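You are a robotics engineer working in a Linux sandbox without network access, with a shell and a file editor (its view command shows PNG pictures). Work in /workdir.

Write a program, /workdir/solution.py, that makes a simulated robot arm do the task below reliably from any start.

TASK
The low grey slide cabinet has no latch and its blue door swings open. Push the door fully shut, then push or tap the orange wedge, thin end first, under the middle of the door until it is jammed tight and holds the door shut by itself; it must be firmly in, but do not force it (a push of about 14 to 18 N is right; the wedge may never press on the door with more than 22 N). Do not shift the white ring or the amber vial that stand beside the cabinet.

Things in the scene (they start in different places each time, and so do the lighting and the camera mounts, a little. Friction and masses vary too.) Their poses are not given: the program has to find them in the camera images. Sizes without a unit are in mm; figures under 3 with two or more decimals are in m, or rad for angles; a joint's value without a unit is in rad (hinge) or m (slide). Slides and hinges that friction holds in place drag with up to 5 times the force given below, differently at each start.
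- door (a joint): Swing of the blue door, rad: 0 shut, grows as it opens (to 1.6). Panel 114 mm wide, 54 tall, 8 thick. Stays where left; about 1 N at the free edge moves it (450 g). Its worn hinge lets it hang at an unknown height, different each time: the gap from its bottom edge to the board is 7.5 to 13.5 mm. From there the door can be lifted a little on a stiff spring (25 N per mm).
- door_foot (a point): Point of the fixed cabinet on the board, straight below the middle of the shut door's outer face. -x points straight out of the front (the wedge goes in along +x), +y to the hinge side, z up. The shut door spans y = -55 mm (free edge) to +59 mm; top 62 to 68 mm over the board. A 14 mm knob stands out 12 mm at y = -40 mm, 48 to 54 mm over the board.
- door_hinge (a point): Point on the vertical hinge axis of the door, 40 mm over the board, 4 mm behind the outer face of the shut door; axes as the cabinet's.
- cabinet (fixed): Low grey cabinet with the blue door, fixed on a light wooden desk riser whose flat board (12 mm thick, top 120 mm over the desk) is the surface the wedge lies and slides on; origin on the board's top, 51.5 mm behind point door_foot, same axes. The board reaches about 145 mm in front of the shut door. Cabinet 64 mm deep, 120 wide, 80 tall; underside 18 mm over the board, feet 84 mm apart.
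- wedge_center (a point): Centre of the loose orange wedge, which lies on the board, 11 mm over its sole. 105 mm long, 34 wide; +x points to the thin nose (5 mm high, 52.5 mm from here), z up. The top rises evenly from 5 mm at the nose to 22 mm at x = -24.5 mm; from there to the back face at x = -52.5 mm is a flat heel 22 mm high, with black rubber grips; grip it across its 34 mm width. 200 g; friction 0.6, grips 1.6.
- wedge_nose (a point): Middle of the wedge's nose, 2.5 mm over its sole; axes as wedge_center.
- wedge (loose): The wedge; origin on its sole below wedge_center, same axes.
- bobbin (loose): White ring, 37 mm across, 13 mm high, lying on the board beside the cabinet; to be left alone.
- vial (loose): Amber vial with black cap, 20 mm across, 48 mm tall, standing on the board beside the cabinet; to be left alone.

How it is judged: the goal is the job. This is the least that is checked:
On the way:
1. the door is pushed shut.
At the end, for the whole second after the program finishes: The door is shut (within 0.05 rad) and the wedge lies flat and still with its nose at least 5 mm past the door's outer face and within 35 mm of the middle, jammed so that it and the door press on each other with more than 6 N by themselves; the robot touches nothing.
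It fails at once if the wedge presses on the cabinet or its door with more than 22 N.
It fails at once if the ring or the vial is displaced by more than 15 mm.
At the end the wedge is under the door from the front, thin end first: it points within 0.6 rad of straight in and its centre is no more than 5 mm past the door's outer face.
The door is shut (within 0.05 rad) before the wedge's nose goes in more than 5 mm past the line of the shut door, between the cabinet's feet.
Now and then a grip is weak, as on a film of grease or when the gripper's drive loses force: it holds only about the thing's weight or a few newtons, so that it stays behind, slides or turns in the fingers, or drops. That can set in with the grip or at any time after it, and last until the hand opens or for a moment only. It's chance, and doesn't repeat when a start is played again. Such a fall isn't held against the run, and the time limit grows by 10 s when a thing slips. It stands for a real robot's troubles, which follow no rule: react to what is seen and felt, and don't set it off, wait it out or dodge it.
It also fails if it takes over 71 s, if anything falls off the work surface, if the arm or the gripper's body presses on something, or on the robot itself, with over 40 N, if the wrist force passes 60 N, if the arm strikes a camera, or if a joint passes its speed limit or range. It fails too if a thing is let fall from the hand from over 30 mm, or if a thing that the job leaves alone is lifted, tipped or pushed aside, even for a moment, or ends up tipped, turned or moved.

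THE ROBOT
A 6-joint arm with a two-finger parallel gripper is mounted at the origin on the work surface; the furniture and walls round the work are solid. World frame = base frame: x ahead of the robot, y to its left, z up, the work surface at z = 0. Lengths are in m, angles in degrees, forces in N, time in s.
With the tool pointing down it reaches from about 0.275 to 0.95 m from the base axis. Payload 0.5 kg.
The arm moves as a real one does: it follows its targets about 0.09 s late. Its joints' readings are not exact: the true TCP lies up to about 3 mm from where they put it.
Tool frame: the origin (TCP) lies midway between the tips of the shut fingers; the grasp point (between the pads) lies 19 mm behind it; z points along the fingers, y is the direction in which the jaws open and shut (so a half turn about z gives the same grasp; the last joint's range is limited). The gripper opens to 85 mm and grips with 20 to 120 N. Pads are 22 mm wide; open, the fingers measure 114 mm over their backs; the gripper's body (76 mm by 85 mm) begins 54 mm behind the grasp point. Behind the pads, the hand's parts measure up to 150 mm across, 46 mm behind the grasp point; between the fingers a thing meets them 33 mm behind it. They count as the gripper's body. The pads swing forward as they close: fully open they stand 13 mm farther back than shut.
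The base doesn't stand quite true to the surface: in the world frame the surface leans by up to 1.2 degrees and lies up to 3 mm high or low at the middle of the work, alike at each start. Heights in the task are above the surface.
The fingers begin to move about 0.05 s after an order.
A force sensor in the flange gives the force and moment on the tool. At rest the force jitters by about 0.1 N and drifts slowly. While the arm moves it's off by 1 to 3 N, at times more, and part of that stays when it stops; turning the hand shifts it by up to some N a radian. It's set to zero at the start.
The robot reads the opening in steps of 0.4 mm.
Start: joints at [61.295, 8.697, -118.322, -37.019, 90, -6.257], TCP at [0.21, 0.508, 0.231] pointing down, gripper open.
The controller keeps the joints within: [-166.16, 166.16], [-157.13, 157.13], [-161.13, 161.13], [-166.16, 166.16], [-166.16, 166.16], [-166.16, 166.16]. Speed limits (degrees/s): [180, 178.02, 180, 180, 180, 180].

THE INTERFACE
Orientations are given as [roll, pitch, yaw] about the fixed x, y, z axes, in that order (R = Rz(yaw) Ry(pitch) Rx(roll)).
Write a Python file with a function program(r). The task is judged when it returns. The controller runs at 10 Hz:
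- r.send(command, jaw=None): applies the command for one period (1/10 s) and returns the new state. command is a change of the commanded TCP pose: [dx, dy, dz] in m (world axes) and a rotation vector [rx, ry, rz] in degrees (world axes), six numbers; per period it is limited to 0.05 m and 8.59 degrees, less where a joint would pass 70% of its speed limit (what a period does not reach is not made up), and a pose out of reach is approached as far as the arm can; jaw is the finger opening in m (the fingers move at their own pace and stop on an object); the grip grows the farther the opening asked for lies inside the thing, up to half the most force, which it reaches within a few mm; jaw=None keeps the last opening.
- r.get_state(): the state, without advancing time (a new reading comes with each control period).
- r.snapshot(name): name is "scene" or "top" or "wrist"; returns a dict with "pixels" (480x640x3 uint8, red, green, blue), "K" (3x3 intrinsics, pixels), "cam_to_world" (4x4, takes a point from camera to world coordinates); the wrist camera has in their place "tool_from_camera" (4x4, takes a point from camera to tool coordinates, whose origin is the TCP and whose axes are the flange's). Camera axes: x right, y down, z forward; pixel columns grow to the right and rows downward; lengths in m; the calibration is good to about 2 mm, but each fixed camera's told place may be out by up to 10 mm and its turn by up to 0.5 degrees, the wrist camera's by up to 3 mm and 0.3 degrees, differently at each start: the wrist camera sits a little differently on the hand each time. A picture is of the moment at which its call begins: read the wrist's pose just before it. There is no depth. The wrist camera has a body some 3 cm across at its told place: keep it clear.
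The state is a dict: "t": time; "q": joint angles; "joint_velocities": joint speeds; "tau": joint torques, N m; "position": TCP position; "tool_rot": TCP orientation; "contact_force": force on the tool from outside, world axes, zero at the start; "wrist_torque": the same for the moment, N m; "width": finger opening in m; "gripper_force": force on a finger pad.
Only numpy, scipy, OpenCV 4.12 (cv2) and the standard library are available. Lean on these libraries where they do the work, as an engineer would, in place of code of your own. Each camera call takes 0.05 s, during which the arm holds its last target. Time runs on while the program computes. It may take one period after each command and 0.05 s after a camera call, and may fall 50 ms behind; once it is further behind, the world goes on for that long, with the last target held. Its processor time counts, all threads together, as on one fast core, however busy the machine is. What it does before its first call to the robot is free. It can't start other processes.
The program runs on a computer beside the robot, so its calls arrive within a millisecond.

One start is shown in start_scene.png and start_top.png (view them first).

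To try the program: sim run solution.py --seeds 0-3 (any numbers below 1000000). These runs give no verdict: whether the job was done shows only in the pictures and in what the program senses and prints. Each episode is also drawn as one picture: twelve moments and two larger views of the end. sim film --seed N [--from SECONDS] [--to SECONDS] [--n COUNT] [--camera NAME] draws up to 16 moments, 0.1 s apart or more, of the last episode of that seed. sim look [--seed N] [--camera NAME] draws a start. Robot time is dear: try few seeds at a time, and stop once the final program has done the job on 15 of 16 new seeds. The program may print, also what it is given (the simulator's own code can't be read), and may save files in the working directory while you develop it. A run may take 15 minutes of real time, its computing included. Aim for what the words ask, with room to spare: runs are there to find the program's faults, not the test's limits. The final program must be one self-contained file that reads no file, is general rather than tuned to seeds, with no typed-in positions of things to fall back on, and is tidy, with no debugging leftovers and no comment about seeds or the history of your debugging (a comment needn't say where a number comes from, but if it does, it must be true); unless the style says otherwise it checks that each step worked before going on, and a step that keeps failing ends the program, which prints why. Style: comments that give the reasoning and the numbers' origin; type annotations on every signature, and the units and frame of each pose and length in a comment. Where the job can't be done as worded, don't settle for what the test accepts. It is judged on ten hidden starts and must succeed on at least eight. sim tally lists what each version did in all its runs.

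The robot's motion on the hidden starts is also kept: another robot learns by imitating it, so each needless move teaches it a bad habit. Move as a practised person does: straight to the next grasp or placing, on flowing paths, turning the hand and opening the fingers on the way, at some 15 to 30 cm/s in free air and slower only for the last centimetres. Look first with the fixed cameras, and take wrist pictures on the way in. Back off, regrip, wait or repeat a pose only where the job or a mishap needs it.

View /workdir/start_scene.png

View /workdir/start_top.png

```bash
cd /workdir; ls -la; sim --help; sim run --help; sim look --help; sim film --help; nproc; python3 -V
```

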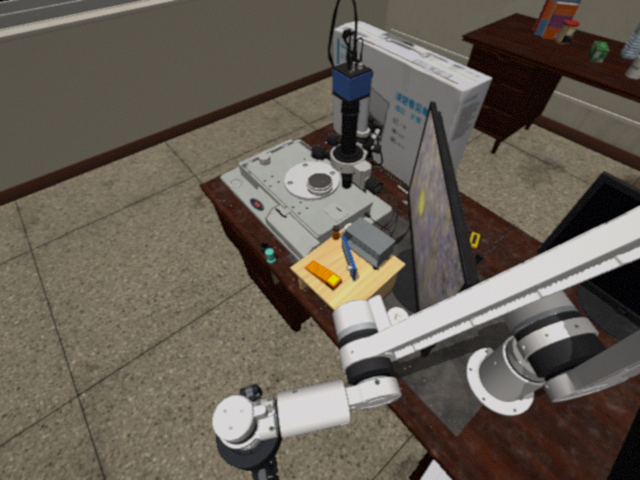

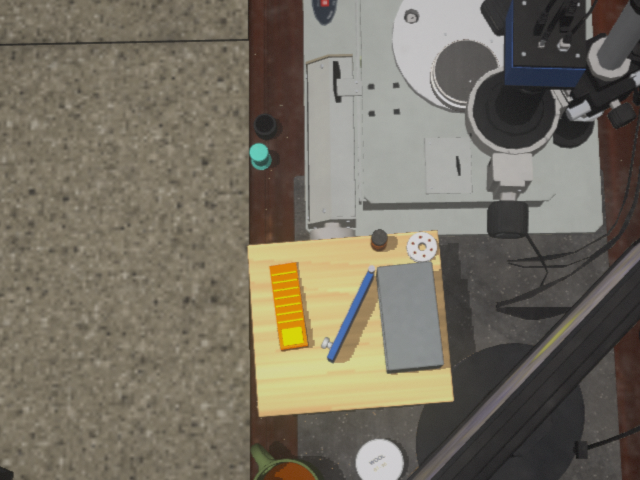

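```text
total 896
drwxr-xr-x  3 agent agent   4096 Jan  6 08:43 .
drwxr-xr-x 23 root  root    4096 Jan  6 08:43 ..
drwxr-xr-x  2 agent agent   4096 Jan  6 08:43 pics
-rw-r--r--  1 agent agent 489063 Jan  1  1970 start_scene.png
-rw-r--r--  1 agent agent 412926 Jan  1  1970 start_top.png
usage: sim [-h] {run,look,film,tally} ...

positional arguments:
  {run,look,film,tally}

options:
  -h, --help            show this help message and exit
usage: sim run [-h] [--seeds SEEDS] [--film] program

positional arguments:
  program

options:
  -h, --help     show this help message and exit
  --seeds SEEDS
  --film
usage: sim look [-h] [--seed SEED] [--camera CAMERA]

options:
  -h, --help       show this help message and exit
  --seed SEED
  --camera CAMERA
usage: sim film [-h] [--seed SEED] [--from START] [--to STOP] [--n N]
                [--camera CAMERA]

options:
  -h, --help       show this help message and exit
  --seed SEED
  --from START
  --to STOP
  --n N
  --camera CAMERA
4
Python 3.13.15
```

```bash
cd /workdir; for s in 0 1 2 3 4 5 6 7; do sim look --seed $s --camera top; done; sim look --seed 0 --camera wrist;  sim look --seed 0 --camera scene; ls pics; sim tally
```

```text
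picture: /workdir/pics/look_1.png
picture: /workdir/pics/look_2.png
picture: /workdir/pics/look_3.png
picture: /workdir/pics/look_4.png
picture: /workdir/pics/look_5.png
picture: /workdir/pics/look_6.png
picture: /workdir/pics/look_7.png
picture: /workdir/pics/look_8.png
picture: /workdir/pics/look_9.png
picture: /workdir/pics/look_10.png
look_1.png
look_10.png
look_2.png
look_3.png
look_4.png
look_5.png
look_6.png
look_7.png
look_8.png
look_9.png
no runs yet
```

```bash
cd /workdir; python3 -c "
import cv2,numpy as np
ims=[cv2.imread(f'pics/look_{i}.png') for i in range(1,9)]
print(ims[0].shape)
ims=[cv2.resize(i[180:480,180:540],None,fx=1.35,fy=1.35,interpolation=cv2.INTER_CUBIC) for i in ims]
cv2.imwrite('m.png',np.vstack([np.hstack(ims[:4]),np.hstack(ims[4:])]))"
```

View /workdir/m.png

View /workdir/pics/look_9.png

```text
(480, 640, 3)
```

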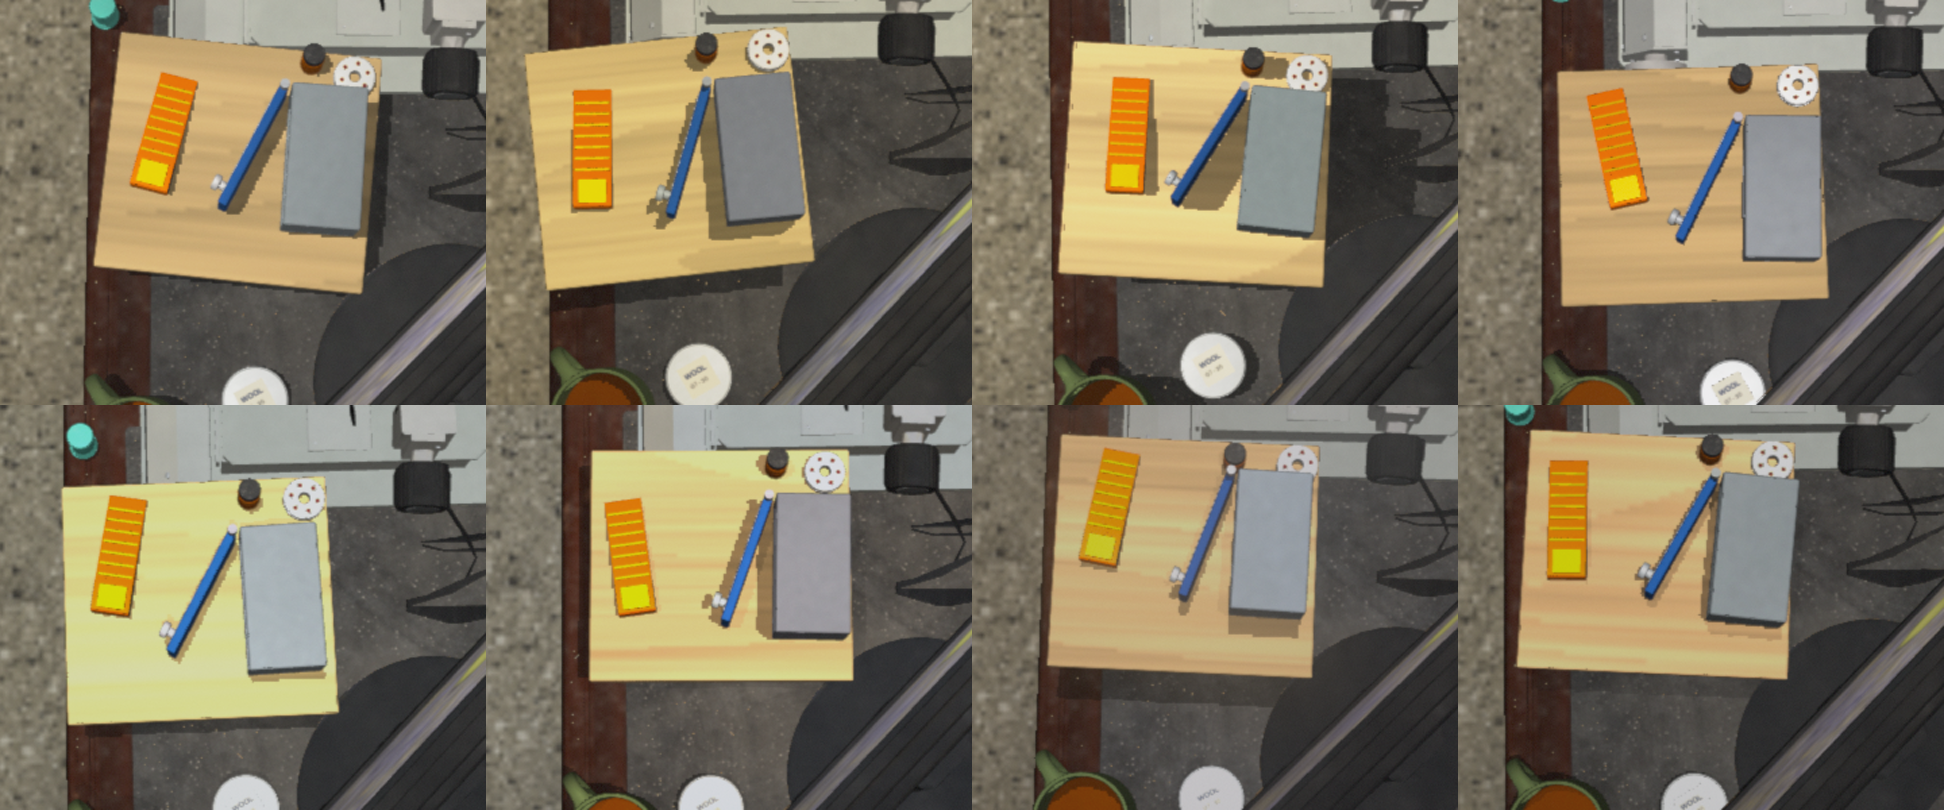

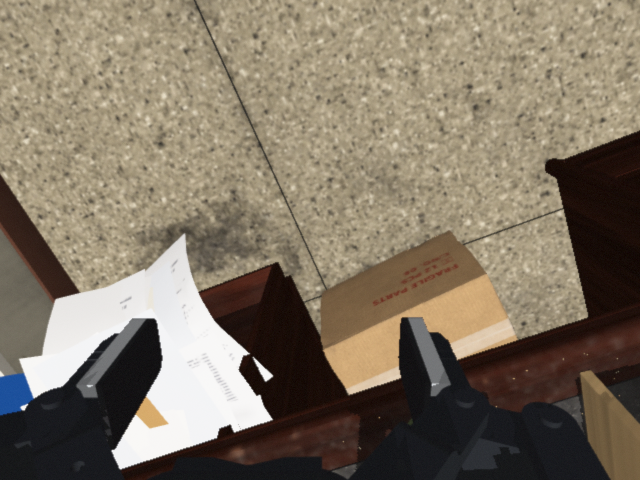

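```bash
cd /workdir; mkdir -p d; cat > dump.py <<'E'
import numpy as np, pickle, time, os
def program(r):
    s=r.get_state(); print(s)
    out={'s':s}
    for n in ['top','scene','wrist']:
        out[n]=r.snapshot(n)
        print(n,{k:np.round(v,4).tolist() for k,v in out[n].items() if k!='pixels'})
    k=len(os.listdir('d'))
    pickle.dump(out,open(f'd/start_{k}.pkl','wb'))
E
sim run dump.py --seeds 0-1; ls d
```

```text
seed 0: ran (1.45 s)
  peaks (forces smoothed over 0.04 s; joint_speed as a share of its limit): {'wrist_N': 0.02, 'joint_speed': 0.0}
  printed:
    {'t': 0.0, 'q': array([  61.29427015,    8.71766307, -118.36521171,  -36.9758159 ,
             89.99988093,   -6.25750409]), 'joint_velocities': array([ 0.05389889, -0.02886644, -0.12986137,  0.03402794, -0.06609084,
           -0.00485563]), 'tau': array([ 1.84879567e-01, -1.31452044e+01,  9.68139388e+00, -2.06067458e+00,
            3.50375333e-03,  1.20545958e-02]), 'position': array([0.20975553, 0.50787018, 0.23063132]), 'tool_rot': array([-1.79988449e+02,  1.06434010e-01,  6.75517851e+01]), 'contact_force': array([0., 0., 0.]), 'wrist_torque': array([-6.62846214e-05, -9.32645800e-04,  5.64167144e-04]), 'gripper_force': 0.0, 'width': 0.08554}
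    top {'K': [[1145.9227, 0.0, 340.2738], [0.0, 1145.9227, 257.3978], [0.0, 0.0, 1.0]], 'cam_to_world': [[-0.0002, -0.9832, 0.1827, 0.288], [-1.0, 0.0005, 0.0015, 0.123], [-0.0016, -0.1827, -0.9832, 1.4738], [0.0, 0.0, 0.0, 1.0]]}
    scene {'K': [[320.4332, 0.0, 330.0755], [0.0, 320.4332, 238.6701], [0.0, 0.0, 1.0]], 'cam_to_world': [[-0.6995, -0.5354, 0.4733, 0.0985], [-0.714, 0.5514, -0.4315, 0.452], [-0.03, -0.6398, -0.768, 0.8169], [0.0, 0.0, 0.0, 1.0]]}
    wrist {'K': [[417.1822, 0.0, 326.3484], [0.0, 417.1822, 229.6445], [0.0, 0.0, 1.0]], 'tool_from_camera': [[-0.0007, -0.9462, -0.3235, 0.0827], [1.0, -0.0004, -0.001, 0.0185], [0.0008, -0.3235, 0.9462, -0.1434], [0.0, 0.0, 0.0, 1.0]]}
seed 1: ran (1.45 s)
  peaks (forces smoothed over 0.04 s; joint_speed as a share of its limit): {'wrist_N': 0.02, 'joint_speed': 0.0}
  printed:
    {'t': 0.0, 'q': array([  61.29464511,    8.7180067 , -118.36573463,  -36.97618913,
             89.99998685,   -6.2565123 ]), 'joint_velocities': array([-0.01382175,  0.01887189, -0.11541773,  0.07070963,  0.12235457,
            0.08059227]), 'tau': array([  0.19140851, -13.18468493,   9.6962952 ,  -2.05620336,
             0.03677382,   0.02804873]), 'position': array([0.20975043, 0.50786912, 0.23062466]), 'tool_rot': array([-1.79988292e+02,  1.06913047e-01,  6.75511683e+01]), 'contact_force': array([0., 0., 0.]), 'wrist_torque': array([0.0108099 , 0.00720618, 0.00407329]), 'gripper_force': 0.0, 'width': 0.08554}
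    top {'K': [[1145.9227, 0.0, 340.2738], [0.0, 1145.9227, 257.3978], [0.0, 0.0, 1.0]], 'cam_to_world': [[-0.019, -0.9871, 0.1588, 0.2829], [-0.9998, 0.0191, -0.0005, 0.1138], [-0.0025, -0.1588, -0.9873, 1.466], [0.0, 0.0, 0.0, 1.0]]}
    scene {'K': [[320.4332, 0.0, 330.0755], [0.0, 320.4332, 238.6701], [0.0, 0.0, 1.0]], 'cam_to_world': [[-0.6496, -0.5727, 0.5, 0.1164], [-0.7601, 0.5042, -0.4099, 0.4716], [-0.0174, -0.6463, -0.7629, 0.816], [0.0, 0.0, 0.0, 1.0]]}
    wrist {'K': [[417.1822, 0.0, 326.3484], [0.0, 417.1822, 229.6445], [0.0, 0.0, 1.0]], 'tool_from_camera': [[-0.0007, -0.9462, -0.3235, 0.0827], [1.0, -0.0004, -0.001, 0.0185], [0.0008, -0.3235, 0.9462, -0.1434], [0.0, 0.0, 0.0, 1.0]]}
2 run
start_0.pkl
start_1.pkl
```

```bash
cd /workdir; cat > g.py <<'E'
import pickle,numpy as np,cv2
D=pickle.load(open('d/start_0.pkl','rb'))
def bp(c,uv,z):
    T=np.array(c['cam_to_world']);d=T[:3,:3]@np.linalg.solve(c['K'],[*uv,1]);return T[:3,3]+d*(z-T[2,3])/d[2]
a=cv2.resize(D['scene']['pixels'][60:380,240:560,::-1],None,fx=3,fy=3,interpolation=cv2.INTER_CUBIC)
b=cv2.resize(D['top']['pixels'][160:480,220:540,::-1],None,fx=3,fy=3,interpolation=cv2.INTER_CUBIC)
cv2.imwrite('m.png',np.hstack([a,b]))
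E
python3 g.py
```

View /workdir/m.png

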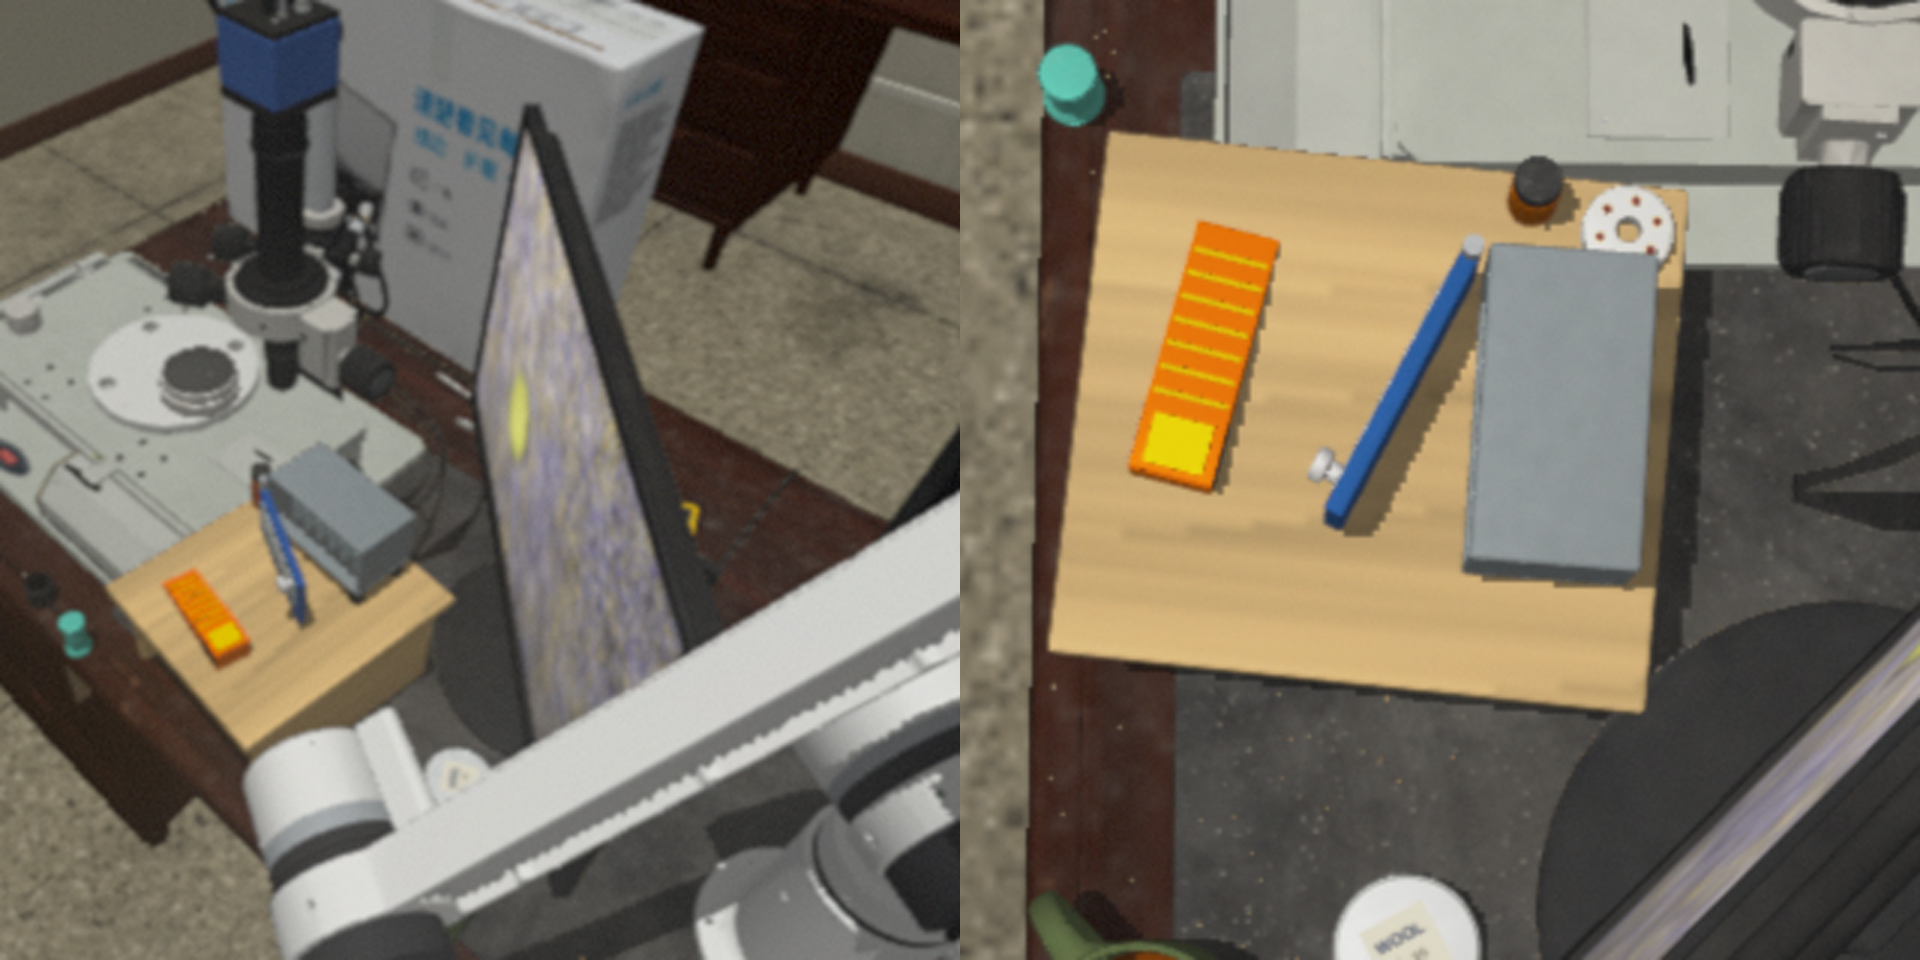

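```bash
cd /workdir; cat >> g.py <<'E'
top,sc=D['top'],D['scene']
def ray(c,uv):
    T=np.array(c['cam_to_world']);return T[:3,3],T[:3,:3]@np.linalg.solve(c['K'],[*uv,1])
o,d1=ray(top,(410,480));_,d2=ray(top,(640,245));n=np.cross(d1,d2)
for uv in [(240+530/3,60+110/3),(240+690/3,60+650/3),(240+478/3,60+390/3),(240+530/3,60+740/3)]:
    p,d=ray(sc,uv);print(p+d*((o-p)@n)/(d@n))
f=lambda x,y:((x-960)/3+220,y/3+160)
for nm,uv,z in [('board',f(1108,131),.12),('board',f(1688,192),.12),('board',f(1645,712),.12),('board',f(1049,651),.12),('hinge',f(1473,244),.19),('free',f(1335,512),.185),('cab',f(1492,244),.2),('cab',f(1657,258),.2),('cab',f(1638,570),.2),('cab',f(1467,557),.2),('nose',f(1240,230),.125),('heel',f(1170,472),.142),('vial',f(1538,180),.168)]:
    print(nm,bp(top,uv,z).round(4))
E
python3 g.py
```

```text
[ 0.40392997 -0.05672067  0.52843568]
[0.13526706 0.21333643 0.51510521]
[ 0.43505117 -0.1064616   0.25192378]
[0.21134527 0.11663216 0.21411472]
board [0.6058 0.211  0.12  ]
board [ 0.5805 -0.0228  0.12  ]
board [ 0.3722 -0.0019  0.12  ]
board [0.3962 0.2319 0.12  ]
hinge [0.5451 0.067  0.19  ]
free [0.4432 0.1196 0.185 ]
cab [0.5431 0.0603 0.2   ]
cab [ 0.5377 -0.002   0.2   ]
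cab [0.4197 0.0072 0.2   ]
cab [0.4246 0.0706 0.2   ]
nose [0.5639 0.1574 0.125 ]
heel [0.4641 0.1839 0.142 ]
vial [0.5749 0.0406 0.168 ]
```

```bash
cd /workdir; python3 -c "
import pickle,cv2,numpy as np
D=pickle.load(open('d/start_0.pkl','rb'))
a=cv2.resize(D['scene']['pixels'][:,:,::-1],None,fx=1.5,fy=1.5,interpolation=cv2.INTER_CUBIC)
b=cv2.resize(D['top']['pixels'][:,:,::-1],None,fx=1.5,fy=1.5,interpolation=cv2.INTER_CUBIC)
m=np.hstack([a,b]);m=(255*(m/255)**.6).astype(np.uint8)
cv2.imwrite('m.png',m)"
```

View /workdir/m.png

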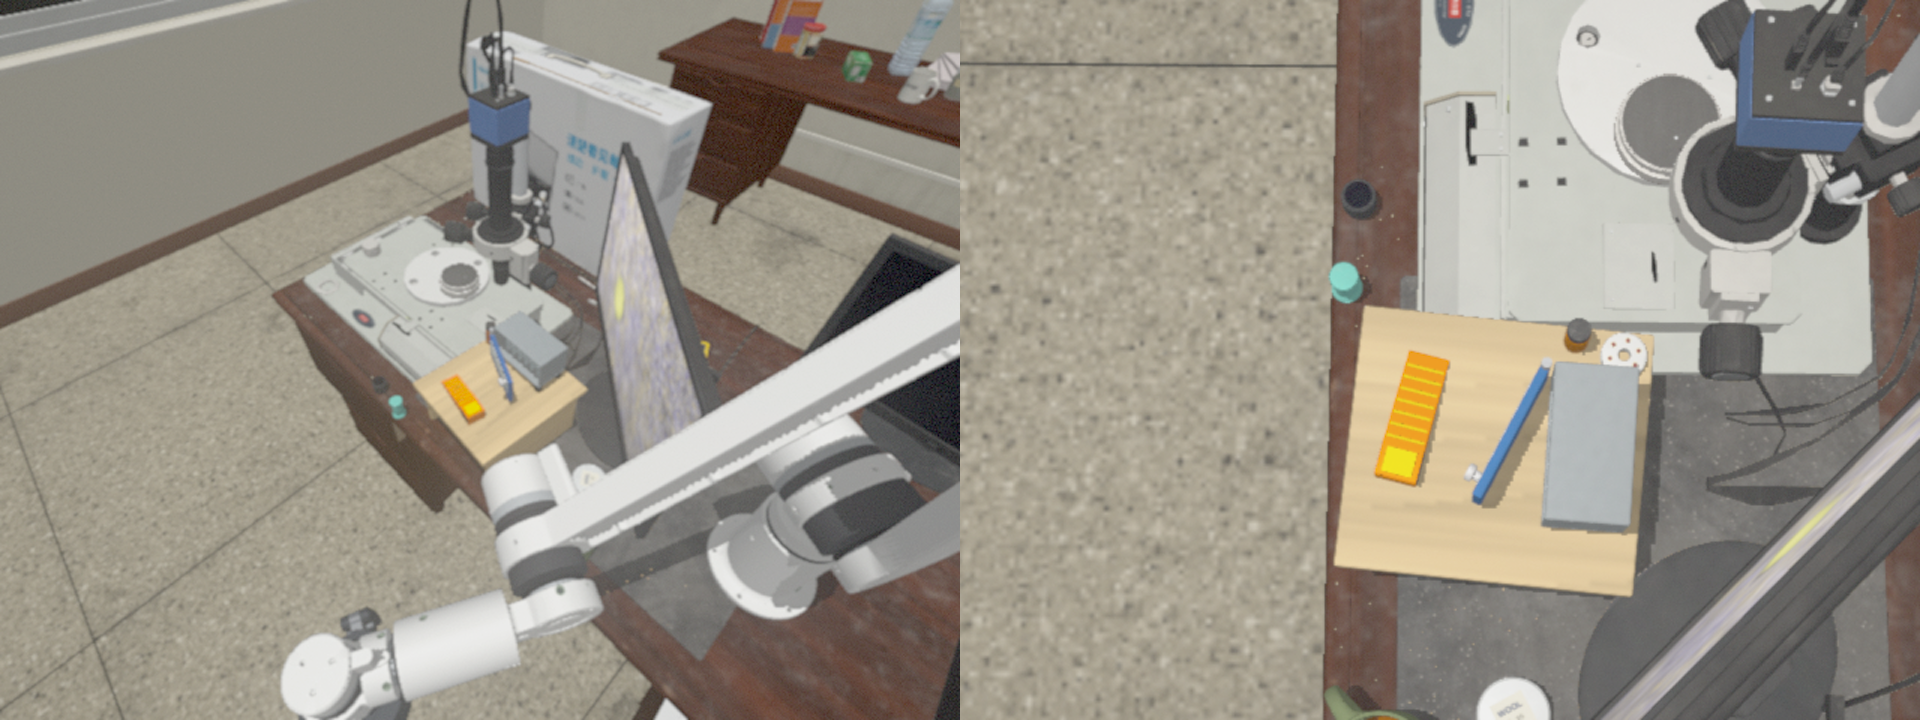

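```bash
cd /workdir; cat >> g.py <<'E'
print()
g=lambda x,y:((x-960)/1.5,y/1.5)
o,d1=ray(top,g(1625,720));_,d2=ray(top,g(1920,425));n=np.cross(d1,d2)
for uv in [(624,147),(700,410)]:
    p,d=ray(sc,np.array(uv)/1.5);print(p+d*((o-p)@n)/(d@n))
o,d1=ray(top,g(1592,720));_,d2=ray(top,g(1920,385));n=np.cross(d1,d2)
for uv in [(598,280),(625,460),(640,530)]:
    p,d=ray(sc,np.array(uv)/1.5);print(p+d*((o-p)@n)/(d@n))
E
python3 g.py | tail -5
```

```text
[ 0.4636923  -0.15452245  0.46966252]
[0.14684583 0.17324155 0.46641012]
[ 0.46885895 -0.15588421  0.21187162]
[0.21911635 0.09353277 0.17260373]
[0.14266875 0.17214248 0.19030093]
```

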